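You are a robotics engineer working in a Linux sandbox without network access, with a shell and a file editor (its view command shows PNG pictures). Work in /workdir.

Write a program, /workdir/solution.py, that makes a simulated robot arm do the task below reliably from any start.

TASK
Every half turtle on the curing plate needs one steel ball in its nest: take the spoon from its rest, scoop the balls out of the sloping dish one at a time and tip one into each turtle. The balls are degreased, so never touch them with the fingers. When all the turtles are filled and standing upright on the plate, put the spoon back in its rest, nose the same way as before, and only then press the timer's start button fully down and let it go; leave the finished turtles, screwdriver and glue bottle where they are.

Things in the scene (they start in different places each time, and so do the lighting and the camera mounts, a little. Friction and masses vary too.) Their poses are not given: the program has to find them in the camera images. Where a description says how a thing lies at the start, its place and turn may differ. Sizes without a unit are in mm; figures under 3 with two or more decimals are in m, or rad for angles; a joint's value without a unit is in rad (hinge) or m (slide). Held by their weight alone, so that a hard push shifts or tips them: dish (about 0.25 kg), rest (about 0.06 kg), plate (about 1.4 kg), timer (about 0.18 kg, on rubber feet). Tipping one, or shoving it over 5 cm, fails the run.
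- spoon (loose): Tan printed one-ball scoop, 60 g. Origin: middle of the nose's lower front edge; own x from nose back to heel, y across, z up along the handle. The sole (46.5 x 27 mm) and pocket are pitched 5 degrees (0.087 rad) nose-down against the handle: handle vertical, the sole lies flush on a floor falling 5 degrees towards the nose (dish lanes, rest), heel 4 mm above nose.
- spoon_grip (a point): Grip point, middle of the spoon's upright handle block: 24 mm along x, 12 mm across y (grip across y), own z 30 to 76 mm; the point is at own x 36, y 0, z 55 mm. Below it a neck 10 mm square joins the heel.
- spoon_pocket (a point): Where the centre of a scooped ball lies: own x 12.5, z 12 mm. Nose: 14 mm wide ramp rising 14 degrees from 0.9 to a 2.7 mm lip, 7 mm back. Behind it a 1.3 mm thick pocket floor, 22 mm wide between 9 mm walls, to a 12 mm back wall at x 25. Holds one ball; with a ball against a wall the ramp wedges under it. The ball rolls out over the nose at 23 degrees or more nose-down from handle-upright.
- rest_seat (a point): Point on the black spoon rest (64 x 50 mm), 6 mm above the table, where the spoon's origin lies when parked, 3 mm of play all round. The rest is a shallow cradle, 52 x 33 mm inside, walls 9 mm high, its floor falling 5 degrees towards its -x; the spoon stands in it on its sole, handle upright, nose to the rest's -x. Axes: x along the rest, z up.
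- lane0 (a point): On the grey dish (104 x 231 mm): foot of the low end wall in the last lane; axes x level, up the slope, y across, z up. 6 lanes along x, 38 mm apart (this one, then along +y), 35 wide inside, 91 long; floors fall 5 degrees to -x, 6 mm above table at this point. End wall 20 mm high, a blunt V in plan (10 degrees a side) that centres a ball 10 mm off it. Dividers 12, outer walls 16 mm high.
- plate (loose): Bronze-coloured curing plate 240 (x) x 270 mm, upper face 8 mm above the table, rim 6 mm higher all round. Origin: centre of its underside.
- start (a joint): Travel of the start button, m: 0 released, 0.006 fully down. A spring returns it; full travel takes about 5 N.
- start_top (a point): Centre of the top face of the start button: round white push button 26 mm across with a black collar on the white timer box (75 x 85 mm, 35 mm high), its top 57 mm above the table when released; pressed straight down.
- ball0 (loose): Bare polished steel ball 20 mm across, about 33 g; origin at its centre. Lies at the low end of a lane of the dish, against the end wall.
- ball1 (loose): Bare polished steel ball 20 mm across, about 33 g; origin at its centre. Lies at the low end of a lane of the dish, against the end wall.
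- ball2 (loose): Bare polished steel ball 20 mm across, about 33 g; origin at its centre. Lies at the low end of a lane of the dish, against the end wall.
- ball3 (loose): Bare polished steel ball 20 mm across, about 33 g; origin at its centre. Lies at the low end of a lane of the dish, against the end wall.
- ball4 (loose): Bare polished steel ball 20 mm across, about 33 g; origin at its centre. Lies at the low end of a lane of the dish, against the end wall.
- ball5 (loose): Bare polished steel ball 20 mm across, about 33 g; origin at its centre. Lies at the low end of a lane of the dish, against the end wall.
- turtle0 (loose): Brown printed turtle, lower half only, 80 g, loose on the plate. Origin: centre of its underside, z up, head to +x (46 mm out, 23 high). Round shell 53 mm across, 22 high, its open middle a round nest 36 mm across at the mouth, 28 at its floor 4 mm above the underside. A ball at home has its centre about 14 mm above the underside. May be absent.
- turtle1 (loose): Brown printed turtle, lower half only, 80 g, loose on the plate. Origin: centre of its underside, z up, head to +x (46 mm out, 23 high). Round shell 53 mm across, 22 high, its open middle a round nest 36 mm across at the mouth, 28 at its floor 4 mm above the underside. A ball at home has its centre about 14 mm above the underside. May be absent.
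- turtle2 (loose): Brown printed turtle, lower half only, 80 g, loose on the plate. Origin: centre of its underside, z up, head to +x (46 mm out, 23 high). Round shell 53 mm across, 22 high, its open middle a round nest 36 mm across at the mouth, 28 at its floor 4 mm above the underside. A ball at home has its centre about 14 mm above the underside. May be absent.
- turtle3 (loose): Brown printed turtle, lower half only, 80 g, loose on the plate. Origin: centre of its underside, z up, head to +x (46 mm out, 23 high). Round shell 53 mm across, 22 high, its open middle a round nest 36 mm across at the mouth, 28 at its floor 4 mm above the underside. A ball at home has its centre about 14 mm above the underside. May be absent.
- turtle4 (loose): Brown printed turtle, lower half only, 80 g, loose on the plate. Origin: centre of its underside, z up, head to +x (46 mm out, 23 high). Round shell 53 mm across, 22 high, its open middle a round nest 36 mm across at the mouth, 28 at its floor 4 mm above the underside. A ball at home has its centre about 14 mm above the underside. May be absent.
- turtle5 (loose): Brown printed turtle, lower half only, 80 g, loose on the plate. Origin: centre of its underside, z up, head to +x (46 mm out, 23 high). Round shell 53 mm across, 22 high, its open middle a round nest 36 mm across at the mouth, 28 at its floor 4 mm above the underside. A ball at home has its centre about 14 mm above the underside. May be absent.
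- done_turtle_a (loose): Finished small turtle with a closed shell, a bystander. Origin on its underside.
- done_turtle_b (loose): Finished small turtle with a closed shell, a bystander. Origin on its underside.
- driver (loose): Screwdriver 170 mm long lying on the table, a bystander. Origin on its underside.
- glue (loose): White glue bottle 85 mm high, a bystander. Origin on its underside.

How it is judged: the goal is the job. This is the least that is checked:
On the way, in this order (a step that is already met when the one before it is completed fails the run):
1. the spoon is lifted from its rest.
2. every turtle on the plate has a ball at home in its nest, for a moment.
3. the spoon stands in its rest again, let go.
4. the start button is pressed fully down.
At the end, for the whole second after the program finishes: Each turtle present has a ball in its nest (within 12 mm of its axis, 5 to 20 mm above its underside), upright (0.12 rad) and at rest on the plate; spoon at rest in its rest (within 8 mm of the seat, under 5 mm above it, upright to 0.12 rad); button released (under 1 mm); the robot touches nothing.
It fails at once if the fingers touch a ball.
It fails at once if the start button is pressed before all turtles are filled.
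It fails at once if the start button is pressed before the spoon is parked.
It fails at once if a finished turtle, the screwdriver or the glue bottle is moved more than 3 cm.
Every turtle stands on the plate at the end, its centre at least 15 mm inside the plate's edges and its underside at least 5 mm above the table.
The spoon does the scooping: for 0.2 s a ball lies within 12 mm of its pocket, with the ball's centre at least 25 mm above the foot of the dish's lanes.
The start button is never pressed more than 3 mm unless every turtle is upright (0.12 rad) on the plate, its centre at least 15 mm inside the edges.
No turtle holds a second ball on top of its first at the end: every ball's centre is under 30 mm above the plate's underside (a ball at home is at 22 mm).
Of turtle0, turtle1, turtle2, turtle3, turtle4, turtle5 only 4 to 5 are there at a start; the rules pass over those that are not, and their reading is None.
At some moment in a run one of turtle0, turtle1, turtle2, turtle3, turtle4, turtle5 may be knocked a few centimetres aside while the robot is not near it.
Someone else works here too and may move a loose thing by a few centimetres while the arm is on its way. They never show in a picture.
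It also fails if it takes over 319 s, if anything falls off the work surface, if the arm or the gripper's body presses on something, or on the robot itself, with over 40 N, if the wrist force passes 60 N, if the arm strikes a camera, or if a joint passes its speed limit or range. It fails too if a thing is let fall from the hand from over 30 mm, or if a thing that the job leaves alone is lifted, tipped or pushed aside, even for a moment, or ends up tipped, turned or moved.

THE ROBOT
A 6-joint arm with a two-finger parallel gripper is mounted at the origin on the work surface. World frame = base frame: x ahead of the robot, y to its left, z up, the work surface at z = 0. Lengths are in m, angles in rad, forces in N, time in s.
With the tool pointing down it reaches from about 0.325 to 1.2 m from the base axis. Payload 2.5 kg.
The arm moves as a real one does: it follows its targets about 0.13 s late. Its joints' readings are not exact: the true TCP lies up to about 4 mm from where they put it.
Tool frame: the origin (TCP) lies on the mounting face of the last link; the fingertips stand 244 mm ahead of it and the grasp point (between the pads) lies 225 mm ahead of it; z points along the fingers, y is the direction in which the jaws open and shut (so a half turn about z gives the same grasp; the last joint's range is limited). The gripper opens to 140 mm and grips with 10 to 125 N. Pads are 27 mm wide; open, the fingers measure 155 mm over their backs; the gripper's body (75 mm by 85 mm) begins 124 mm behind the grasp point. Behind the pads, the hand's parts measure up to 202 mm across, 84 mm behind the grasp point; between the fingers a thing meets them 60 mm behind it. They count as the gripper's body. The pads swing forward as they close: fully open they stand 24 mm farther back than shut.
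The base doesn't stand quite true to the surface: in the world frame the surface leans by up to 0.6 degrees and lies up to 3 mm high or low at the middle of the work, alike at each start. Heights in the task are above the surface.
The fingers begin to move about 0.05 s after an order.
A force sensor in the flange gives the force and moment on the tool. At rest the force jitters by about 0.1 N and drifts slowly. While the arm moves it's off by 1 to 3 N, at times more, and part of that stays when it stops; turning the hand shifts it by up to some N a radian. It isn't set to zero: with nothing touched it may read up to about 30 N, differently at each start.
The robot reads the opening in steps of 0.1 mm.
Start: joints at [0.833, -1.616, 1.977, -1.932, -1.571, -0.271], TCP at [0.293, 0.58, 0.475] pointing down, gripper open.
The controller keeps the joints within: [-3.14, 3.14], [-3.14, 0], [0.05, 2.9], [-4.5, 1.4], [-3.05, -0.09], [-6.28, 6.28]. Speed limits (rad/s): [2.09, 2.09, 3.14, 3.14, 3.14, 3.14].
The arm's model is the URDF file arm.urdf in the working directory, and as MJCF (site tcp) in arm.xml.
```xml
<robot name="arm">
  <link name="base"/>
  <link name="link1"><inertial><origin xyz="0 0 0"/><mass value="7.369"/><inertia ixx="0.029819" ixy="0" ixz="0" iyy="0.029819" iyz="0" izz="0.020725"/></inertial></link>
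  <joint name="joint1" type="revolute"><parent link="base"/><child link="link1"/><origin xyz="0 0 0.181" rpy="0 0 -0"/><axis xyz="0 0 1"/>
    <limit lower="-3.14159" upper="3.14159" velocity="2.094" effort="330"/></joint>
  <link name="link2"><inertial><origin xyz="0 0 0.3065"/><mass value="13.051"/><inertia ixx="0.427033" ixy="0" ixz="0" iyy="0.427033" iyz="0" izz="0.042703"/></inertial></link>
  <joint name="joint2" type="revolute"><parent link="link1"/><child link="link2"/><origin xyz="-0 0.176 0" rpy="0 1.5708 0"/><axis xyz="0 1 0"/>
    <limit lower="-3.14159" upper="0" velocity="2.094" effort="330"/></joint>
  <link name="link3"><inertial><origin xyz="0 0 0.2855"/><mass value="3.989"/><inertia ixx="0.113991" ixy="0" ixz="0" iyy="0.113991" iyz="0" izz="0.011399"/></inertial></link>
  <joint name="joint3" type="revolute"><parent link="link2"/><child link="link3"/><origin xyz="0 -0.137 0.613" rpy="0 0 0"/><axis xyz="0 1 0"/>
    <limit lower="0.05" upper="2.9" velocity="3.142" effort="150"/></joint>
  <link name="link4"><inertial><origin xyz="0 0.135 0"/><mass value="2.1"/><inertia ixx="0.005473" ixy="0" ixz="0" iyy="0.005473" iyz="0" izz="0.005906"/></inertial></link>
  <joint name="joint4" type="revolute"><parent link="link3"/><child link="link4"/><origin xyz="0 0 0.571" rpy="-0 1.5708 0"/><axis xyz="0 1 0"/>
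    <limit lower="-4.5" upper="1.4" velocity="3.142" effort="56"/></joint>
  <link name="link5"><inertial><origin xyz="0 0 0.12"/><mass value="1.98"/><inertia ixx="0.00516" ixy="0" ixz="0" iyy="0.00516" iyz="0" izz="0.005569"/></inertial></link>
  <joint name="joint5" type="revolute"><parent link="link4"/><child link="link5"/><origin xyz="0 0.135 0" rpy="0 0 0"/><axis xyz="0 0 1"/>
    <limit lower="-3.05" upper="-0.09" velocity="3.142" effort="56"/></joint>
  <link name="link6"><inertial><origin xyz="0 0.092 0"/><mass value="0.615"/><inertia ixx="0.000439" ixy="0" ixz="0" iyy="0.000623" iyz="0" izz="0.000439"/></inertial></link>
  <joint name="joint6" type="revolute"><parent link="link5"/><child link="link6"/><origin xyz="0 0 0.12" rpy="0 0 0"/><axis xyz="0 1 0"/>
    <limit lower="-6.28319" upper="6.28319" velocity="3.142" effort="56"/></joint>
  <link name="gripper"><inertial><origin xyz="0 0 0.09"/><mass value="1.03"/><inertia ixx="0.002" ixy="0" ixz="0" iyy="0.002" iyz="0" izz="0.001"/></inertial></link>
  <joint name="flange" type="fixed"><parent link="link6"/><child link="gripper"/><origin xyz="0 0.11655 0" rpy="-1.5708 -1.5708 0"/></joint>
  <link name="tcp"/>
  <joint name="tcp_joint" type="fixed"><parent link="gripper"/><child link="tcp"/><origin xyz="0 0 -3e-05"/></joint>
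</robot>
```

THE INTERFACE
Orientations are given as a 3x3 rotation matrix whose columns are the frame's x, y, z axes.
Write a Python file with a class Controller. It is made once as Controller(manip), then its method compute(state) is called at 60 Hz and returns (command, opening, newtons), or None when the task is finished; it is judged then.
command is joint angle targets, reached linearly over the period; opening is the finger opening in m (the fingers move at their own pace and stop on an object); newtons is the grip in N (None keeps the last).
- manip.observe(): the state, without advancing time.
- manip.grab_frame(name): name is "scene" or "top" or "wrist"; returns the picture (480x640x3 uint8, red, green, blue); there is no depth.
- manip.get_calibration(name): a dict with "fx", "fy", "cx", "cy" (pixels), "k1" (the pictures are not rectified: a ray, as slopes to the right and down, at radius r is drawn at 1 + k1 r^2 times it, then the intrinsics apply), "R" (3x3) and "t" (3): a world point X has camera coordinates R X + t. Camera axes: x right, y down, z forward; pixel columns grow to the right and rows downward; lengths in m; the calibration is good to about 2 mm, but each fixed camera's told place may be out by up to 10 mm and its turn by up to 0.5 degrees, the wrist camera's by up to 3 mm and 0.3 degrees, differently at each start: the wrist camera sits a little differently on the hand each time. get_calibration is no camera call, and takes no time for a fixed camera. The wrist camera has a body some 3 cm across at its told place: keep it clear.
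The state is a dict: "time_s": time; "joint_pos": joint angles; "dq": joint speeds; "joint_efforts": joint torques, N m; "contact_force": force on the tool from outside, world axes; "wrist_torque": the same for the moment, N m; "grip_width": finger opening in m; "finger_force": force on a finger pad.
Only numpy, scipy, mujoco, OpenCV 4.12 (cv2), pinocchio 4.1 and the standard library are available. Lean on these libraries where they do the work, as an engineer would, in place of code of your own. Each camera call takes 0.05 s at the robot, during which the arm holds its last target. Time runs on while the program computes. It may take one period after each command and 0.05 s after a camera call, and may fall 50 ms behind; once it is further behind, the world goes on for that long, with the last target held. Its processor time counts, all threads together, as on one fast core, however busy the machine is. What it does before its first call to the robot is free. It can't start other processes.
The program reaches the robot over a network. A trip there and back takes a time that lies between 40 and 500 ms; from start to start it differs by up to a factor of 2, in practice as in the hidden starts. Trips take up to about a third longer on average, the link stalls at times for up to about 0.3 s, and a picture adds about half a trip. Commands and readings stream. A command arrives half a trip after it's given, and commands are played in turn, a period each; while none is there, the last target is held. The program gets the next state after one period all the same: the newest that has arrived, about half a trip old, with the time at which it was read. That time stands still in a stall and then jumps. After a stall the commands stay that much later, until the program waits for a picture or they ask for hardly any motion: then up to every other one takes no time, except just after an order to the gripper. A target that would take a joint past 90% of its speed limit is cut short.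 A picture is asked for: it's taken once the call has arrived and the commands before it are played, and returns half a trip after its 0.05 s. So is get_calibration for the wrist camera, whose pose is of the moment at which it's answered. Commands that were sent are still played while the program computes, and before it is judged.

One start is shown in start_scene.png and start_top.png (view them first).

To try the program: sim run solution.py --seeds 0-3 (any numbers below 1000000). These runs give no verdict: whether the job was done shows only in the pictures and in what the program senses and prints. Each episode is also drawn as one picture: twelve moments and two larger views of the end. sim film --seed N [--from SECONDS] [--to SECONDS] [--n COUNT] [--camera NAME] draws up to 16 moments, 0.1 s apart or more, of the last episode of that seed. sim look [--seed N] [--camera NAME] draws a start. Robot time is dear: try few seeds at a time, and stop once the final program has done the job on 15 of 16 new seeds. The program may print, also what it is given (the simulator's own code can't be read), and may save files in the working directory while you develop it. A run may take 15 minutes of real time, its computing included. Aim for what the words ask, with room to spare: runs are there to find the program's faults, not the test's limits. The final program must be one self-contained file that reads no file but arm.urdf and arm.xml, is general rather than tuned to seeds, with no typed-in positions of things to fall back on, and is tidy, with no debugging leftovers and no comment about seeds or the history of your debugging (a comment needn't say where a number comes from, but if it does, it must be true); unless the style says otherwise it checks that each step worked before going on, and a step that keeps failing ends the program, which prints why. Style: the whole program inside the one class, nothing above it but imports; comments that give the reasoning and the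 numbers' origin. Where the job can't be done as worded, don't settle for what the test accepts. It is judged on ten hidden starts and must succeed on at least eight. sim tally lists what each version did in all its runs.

```bash
cd /workdir; ls -la; cat arm.xml; sim --help; nproc
```

View /workdir/start_scene.png

View /workdir/start_top.png

```text
total 888
drwxr-xr-x  3 agent agent   4096 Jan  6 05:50 .
drwxr-xr-x 23 root  root    4096 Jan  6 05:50 ..
-rw-r--r--  1 agent agent   2861 Jan  1  1970 arm.urdf
-rw-r--r--  1 agent agent   1915 Jan  1  1970 arm.xml
drwxr-xr-x  2 agent agent   4096 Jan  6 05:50 pics
-rw-r--r--  1 agent agent 456918 Jan  1  1970 start_scene.png
-rw-r--r--  1 agent agent 429726 Jan  1  1970 start_top.png
<mujoco model="arm">
  <compiler angle="radian" eulerseq="XYZ"/>
  <worldbody>
    <body name="link1" pos="0 0 0.181" euler="0 0 -0">
      <joint name="joint1" axis="0 0 1" range="-3.14159 3.14159" armature="7.39"/>
      <inertial pos="0 0 0" mass="7.369" fullinertia="0.029819 0.029819 0.020725 0 0 0"/>
      <body name="link2" pos="-0 0.176 0" euler="0 1.5708 0">
        <joint name="joint2" axis="0 1 0" range="-3.14159 0" armature="7.4"/>
        <inertial pos="0 0 0.3065" mass="13.051" fullinertia="0.427033 0.427033 0.042703 0 0 0"/>
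        <body name="link3" pos="0 -0.137 0.613" euler="0 0 0">
          <joint name="joint3" axis="0 1 0" range="0.05 2.9" armature="2.78"/>
          <inertial pos="0 0 0.2855" mass="3.989" fullinertia="0.113991 0.113991 0.011399 0 0 0"/>
          <body name="link4" pos="0 0 0.571" euler="-0 1.5708 0">
            <joint name="joint4" axis="0 1 0" range="-4.5 1.4" armature="0.849"/>
            <inertial pos="0 0.135 0" mass="2.1" fullinertia="0.005473 0.005473 0.005906 0 0 0"/>
            <body name="link5" pos="0 0.135 0" euler="0 0 0">
              <joint name="joint5" axis="0 0 1" range="-3.05 -0.09" armature="0.84"/>
              <inertial pos="0 0 0.12" mass="1.98" fullinertia="0.00516 0.00516 0.005569 0 0 0"/>
              <body name="link6" pos="0 0 0.12" euler="0 0 0">
                <joint name="joint6" axis="0 1 0" range="-6.28319 6.28319" armature="0.833"/>
                <inertial pos="0 0.092 0" mass="0.615" fullinertia="0.000439 0.000623 0.000439 0 0 0"/>
                <body name="gripper" pos="0 0.11655 0" euler="-1.5708 -1.5708 0">
                  <inertial pos="0 0 0.090" mass="1.03" diaginertia="0.002 0.002 0.001"/>
                  <site name="tcp" pos="0 0 -3e-05"/>
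                </body>
              </body>
            </body>
          </body>
        </body>
      </body>
    </body>
  </worldbody>
</mujoco>usage: sim [-h] {run,look,film,tally} ...

positional arguments:
  {run,look,film,tally}

options:
  -h, --help            show this help message and exit
4
```

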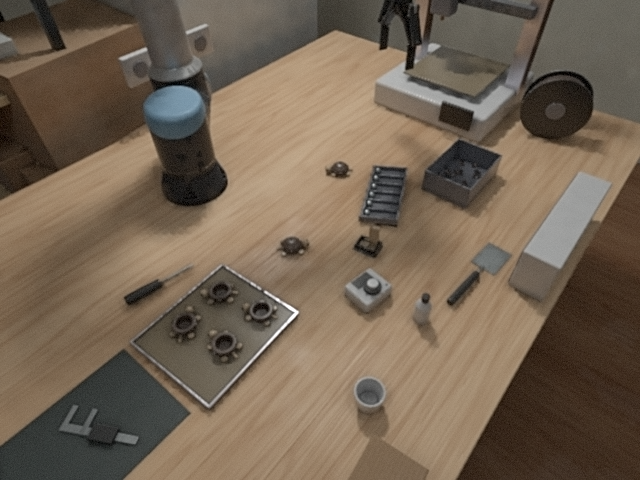

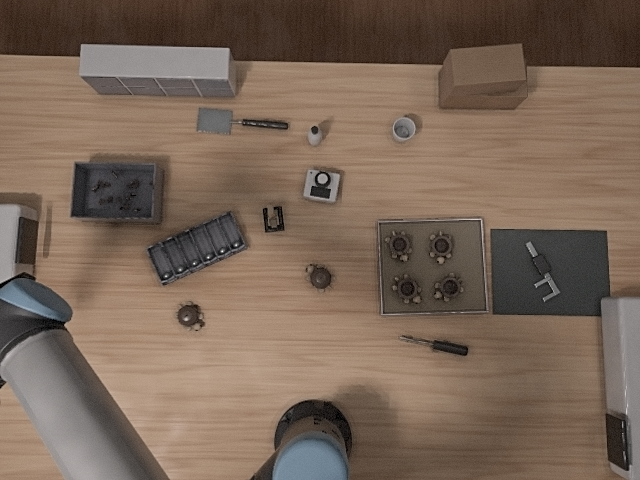

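```bash
cd /workdir; sim run -h; sim look -h; sim film -h; for s in 1 2 3 4 5 6 7 8; do sim look --seed $s --camera top; done; sim look --seed 1 --camera wrist; ls pics; python -c "import matplotlib, PIL"
```

```text
usage: sim run [-h] [--seeds SEEDS] [--film] program

positional arguments:
  program

options:
  -h, --help     show this help message and exit
  --seeds SEEDS
  --film
usage: sim look [-h] [--seed SEED] [--camera CAMERA]

options:
  -h, --help       show this help message and exit
  --seed SEED
  --camera CAMERA
usage: sim film [-h] [--seed SEED] [--from START] [--to STOP] [--n N]
                [--camera CAMERA]

options:
  -h, --help       show this help message and exit
  --seed SEED
  --from START
  --to STOP
  --n N
  --camera CAMERA
picture: /workdir/pics/look_1.png
picture: /workdir/pics/look_2.png
picture: /workdir/pics/look_3.png
picture: /workdir/pics/look_4.png
picture: /workdir/pics/look_5.png
picture: /workdir/pics/look_6.png
picture: /workdir/pics/look_7.png
picture: /workdir/pics/look_8.png
picture: /workdir/pics/look_9.png
look_1.png
look_2.png
look_3.png
look_4.png
look_5.png
look_6.png
look_7.png
look_8.png
look_9.png
Traceback (most recent call last):
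  File "<string>", line 1, in <module>
    import matplotlib, PIL
ModuleNotFoundError: No module named 'matplotlib'
```

```bash
cd /workdir; python -c "
import cv2,numpy as np
I=[cv2.imread(f'pics/look_{i}.png') for i in range(1,10)]
print([i.shape for i in I])
cv2.imwrite('m.png',np.vstack([np.hstack(I[i*3:i*3+3]) for i in range(3)]))"
```

View /workdir/m.png

```text
[(480, 640, 3), (480, 640, 3), (480, 640, 3), (480, 640, 3), (480, 640, 3), (480, 640, 3), (480, 640, 3), (480, 640, 3), (480, 640, 3)]
```

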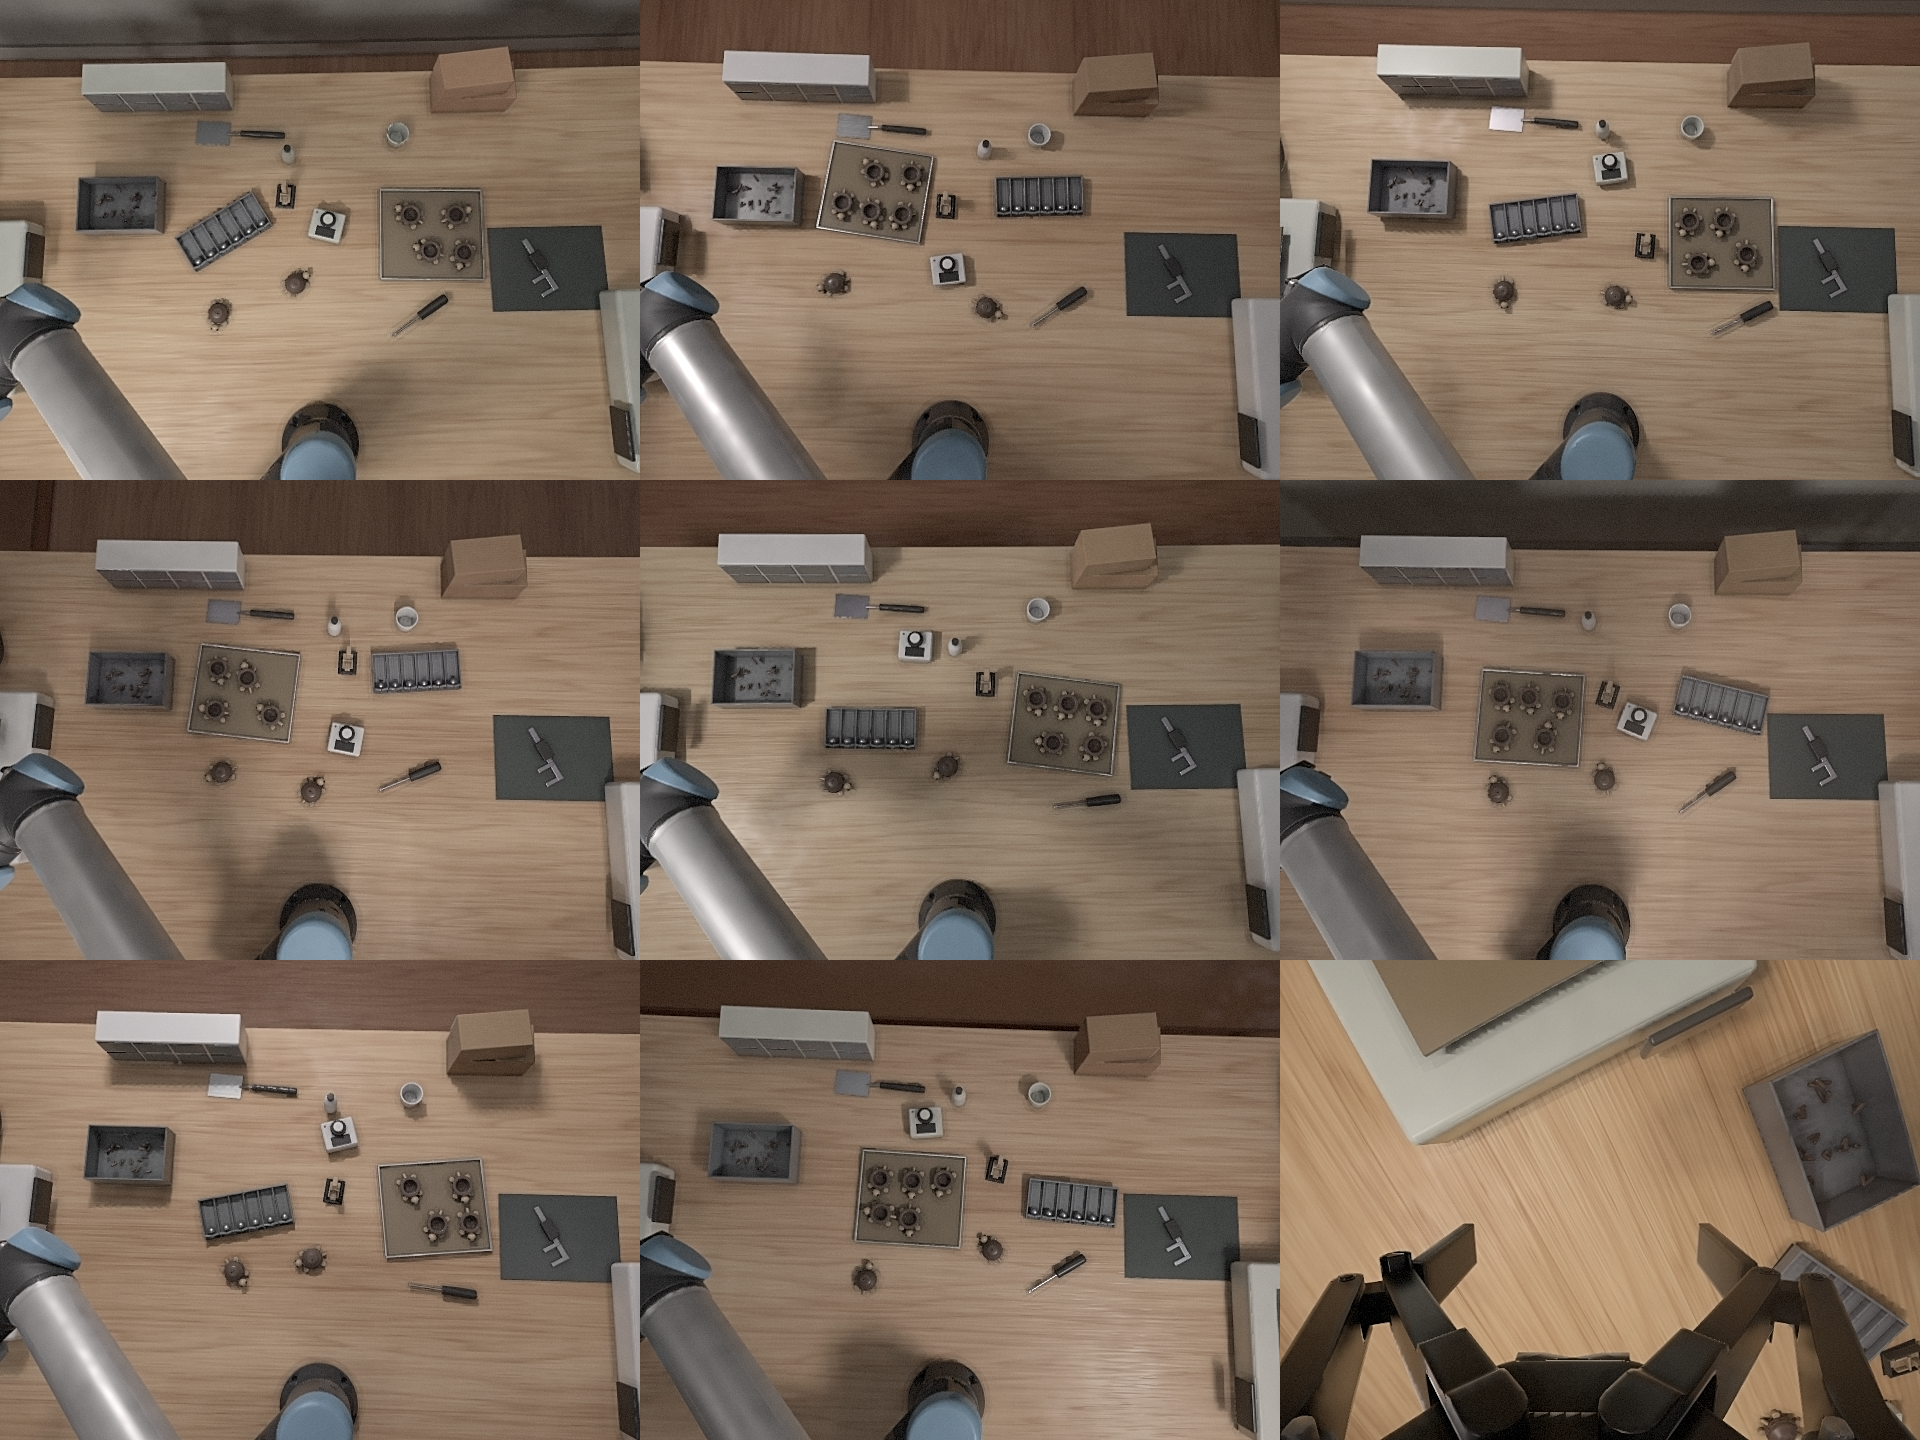

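```bash
cd /workdir; mkdir -p dev d; cat > dev/p0.py <<'E'
import numpy as np, mujoco, time
class Controller:
    def __init__(s,m):
        s.m=m; s.n=0
        np.set_printoptions(precision=4,suppress=True,linewidth=150)
        s.M=mujoco.MjModel.from_xml_path('arm.xml'); s.D=mujoco.MjData(s.M)
    def compute(s,st):
        if s.n==0:
            print(st)
            s.q=np.array(st['joint_pos'])
            s.D.qpos[:]=s.q; mujoco.mj_kinematics(s.M,s.D)
            p=s.D.site_xpos[0]; R=s.D.site_xmat[0].reshape(3,3); print(p,R)
            for c in ['top','scene','wrist']:
                k=s.m.get_calibration(c); print(c,k, s.m.observe()['time_s'])
                C=-np.array(k['R']).T@k['t']; print(C)
            print('in tool',R.T@(C-p), R.T@np.array(k['R']).T)
            s.m.grab_frame('wrist'); print(s.m.observe()['time_s'])
        s.n+=1
        print(s.n,st['time_s'],st['contact_force'],st['grip_width'])
        if s.n>30: return None
        return s.q,0.1,20
E
time sim run dev/p0.py --seeds 1
```

```text
seed 1: ran (2.42 s)
  peaks (forces smoothed over 0.04 s; joint_speed as a share of its limit): {'wrist_N': 0.34, 'joint_speed': 0.0}
  printed:
    {'time_s': 0.0, 'joint_pos': array([ 0.833 , -1.6163,  1.9774, -1.9319, -1.5708, -0.271 ]), 'dq': array([-0.0012,  0.0009, -0.0036,  0.0003,  0.0036,  0.0031]), 'joint_efforts': array([ -0.3974, -40.0311, -44.7125,  -4.2804,  -0.0213,   0.014 ]), 'contact_force': array([ 0.9381, -6.4734, -2.8725]), 'wrist_torque': array([-0.0543,  0.0373, -0.08  ]), 'finger_force': 0.0, 'grip_width': 0.139955}
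    [0.2925 0.5805 0.4751] [[ 0.45   0.893  0.   ]
     [ 0.893 -0.45  -0.   ]
     [-0.     0.    -1.   ]]
    top {'fx': 505.9986165493878, 'fy': 505.9986165493878, 'cx': 324.4237167509554, 'cy': 233.34067834767887, 'k1': 0.022942573249108797, 'R': array([[-0.0199, -0.9998, -0.0078],
           [-0.9894,  0.0208, -0.1435],
           [ 0.1437,  0.0049, -0.9896]]), 't': array([0.0029, 0.5091, 1.2568])} 0.0
    [ 0.3232 -0.0139  1.3169]
    scene {'fx': 447.55983364270907, 'fy': 447.55983364270907, 'cx': 321.65605618579167, 'cy': 241.9412866822254, 'k1': 0.03487036546332881, 'R': array([[ 0.7897,  0.6135,  0.0031],
           [ 0.4525, -0.5791, -0.6782],
           [-0.4143,  0.5369, -0.7349]]), 't': array([-0.3936, -0.1934,  1.3023])} 0.0
    [ 0.9379 -0.5697  0.8271]
    wrist {'fx': 332.85020938497684, 'fy': 332.85020938497684, 'cx': 316.5943428919556, 'cy': 239.70291763651295, 'k1': -0.05101208581888415, 'R': array([[ 0.8929, -0.4502, -0.0008],
           [-0.4403, -0.8736,  0.2073],
           [-0.094 , -0.1847, -0.9783]]), 't': array([-0.0051,  0.6083,  0.5936])} 0.0917
    [0.3281 0.6388 0.4546]
    in tool [0.0681 0.0056 0.0205] [[-0.0002 -0.9783 -0.2073]
     [ 1.     -0.     -0.0008]
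     [ 0.0008 -0.2073  0.9783]]
    0.4083
    1 0.0 [ 0.9381 -6.4734 -2.8725] 0.139955
    2 0.4083 [ 0.9351 -6.4673 -2.7918] 0.139955
    3 0.4167 [ 1.2095 -6.18   -3.0257] 0.139955
    4 0.4333 [ 0.8201 -6.4473 -3.1338] 0.139955
    5 0.45 [ 0.926  -6.4811 -2.6164] 0.139955
    6 0.4667 [ 0.9225 -6.2865 -2.7081] 0.139955
    7 0.5 [ 1.0935 -6.5331 -2.6515] 0.139955
    8 0.5167 [ 0.6612 -6.4066 -2.9479] 0.139955
    9 0.525 [ 1.1369 -6.4605 -2.8969] 0.139955
    10 0.5417 [ 1.0362 -6.2644 -2.9289] 0.139955
    11 0.5583 [ 0.8807 -6.2875 -2.6283] 0.139955
    12 0.575 [ 0.9656 -6.5726 -2.6601] 0.139955
    13 0.6167 [ 0.9464 -6.5376 -2.763 ] 0.139955
    14 0.6333 [ 0.8569 -6.3052 -2.9469] 0.139955
    15 0.65 [ 0.9862 -6.364  -3.0101] 0.13915
    16 0.65 [ 0.9862 -6.364  -3.0101] 0.13915
    17 0.65 [ 0.9862 -6.364  -3.0101] 0.13915
    18 0.6583 [ 1.1545 -6.4469 -3.2261] 0.137655
    19 0.675 [ 0.7935 -6.3588 -3.2922] 0.13409000000000001
    20 0.6917 [ 0.9669 -6.44   -3.2545] 0.13006500000000001
    21 0.7083 [ 0.934  -6.4032 -3.4495] 0.12604
    22 0.7667 [ 1.045  -6.299  -3.1498] 0.111435
    23 0.775 [ 0.8837 -6.3962 -3.4513] 0.109365
    24 0.7917 [ 0.8838 -6.2513 -3.2203] 0.105225
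    25 0.8083 [ 0.9579 -6.4238 -3.0165] 0.101775
    26 0.825 [ 0.8547 -6.5267 -2.9718] 0.10051
    27 0.85 [ 0.8663 -6.3746 -2.746 ] 0.10005
    28 0.8667 [ 0.9872 -6.4308 -2.8191] 0.10005
    29 0.8833 [ 0.8622 -6.2945 -3.0694] 0.10005
    30 0.8833 [ 0.8622 -6.2945 -3.0694] 0.10005
    31 0.8833 [ 0.8622 -6.2945 -3.0694] 0.10005
seed 1 drawn, picture: /workdir/pics/film_1_1.png
1 run

real	0m10.101s
user	0m0.055s
sys	0m0.008s
```

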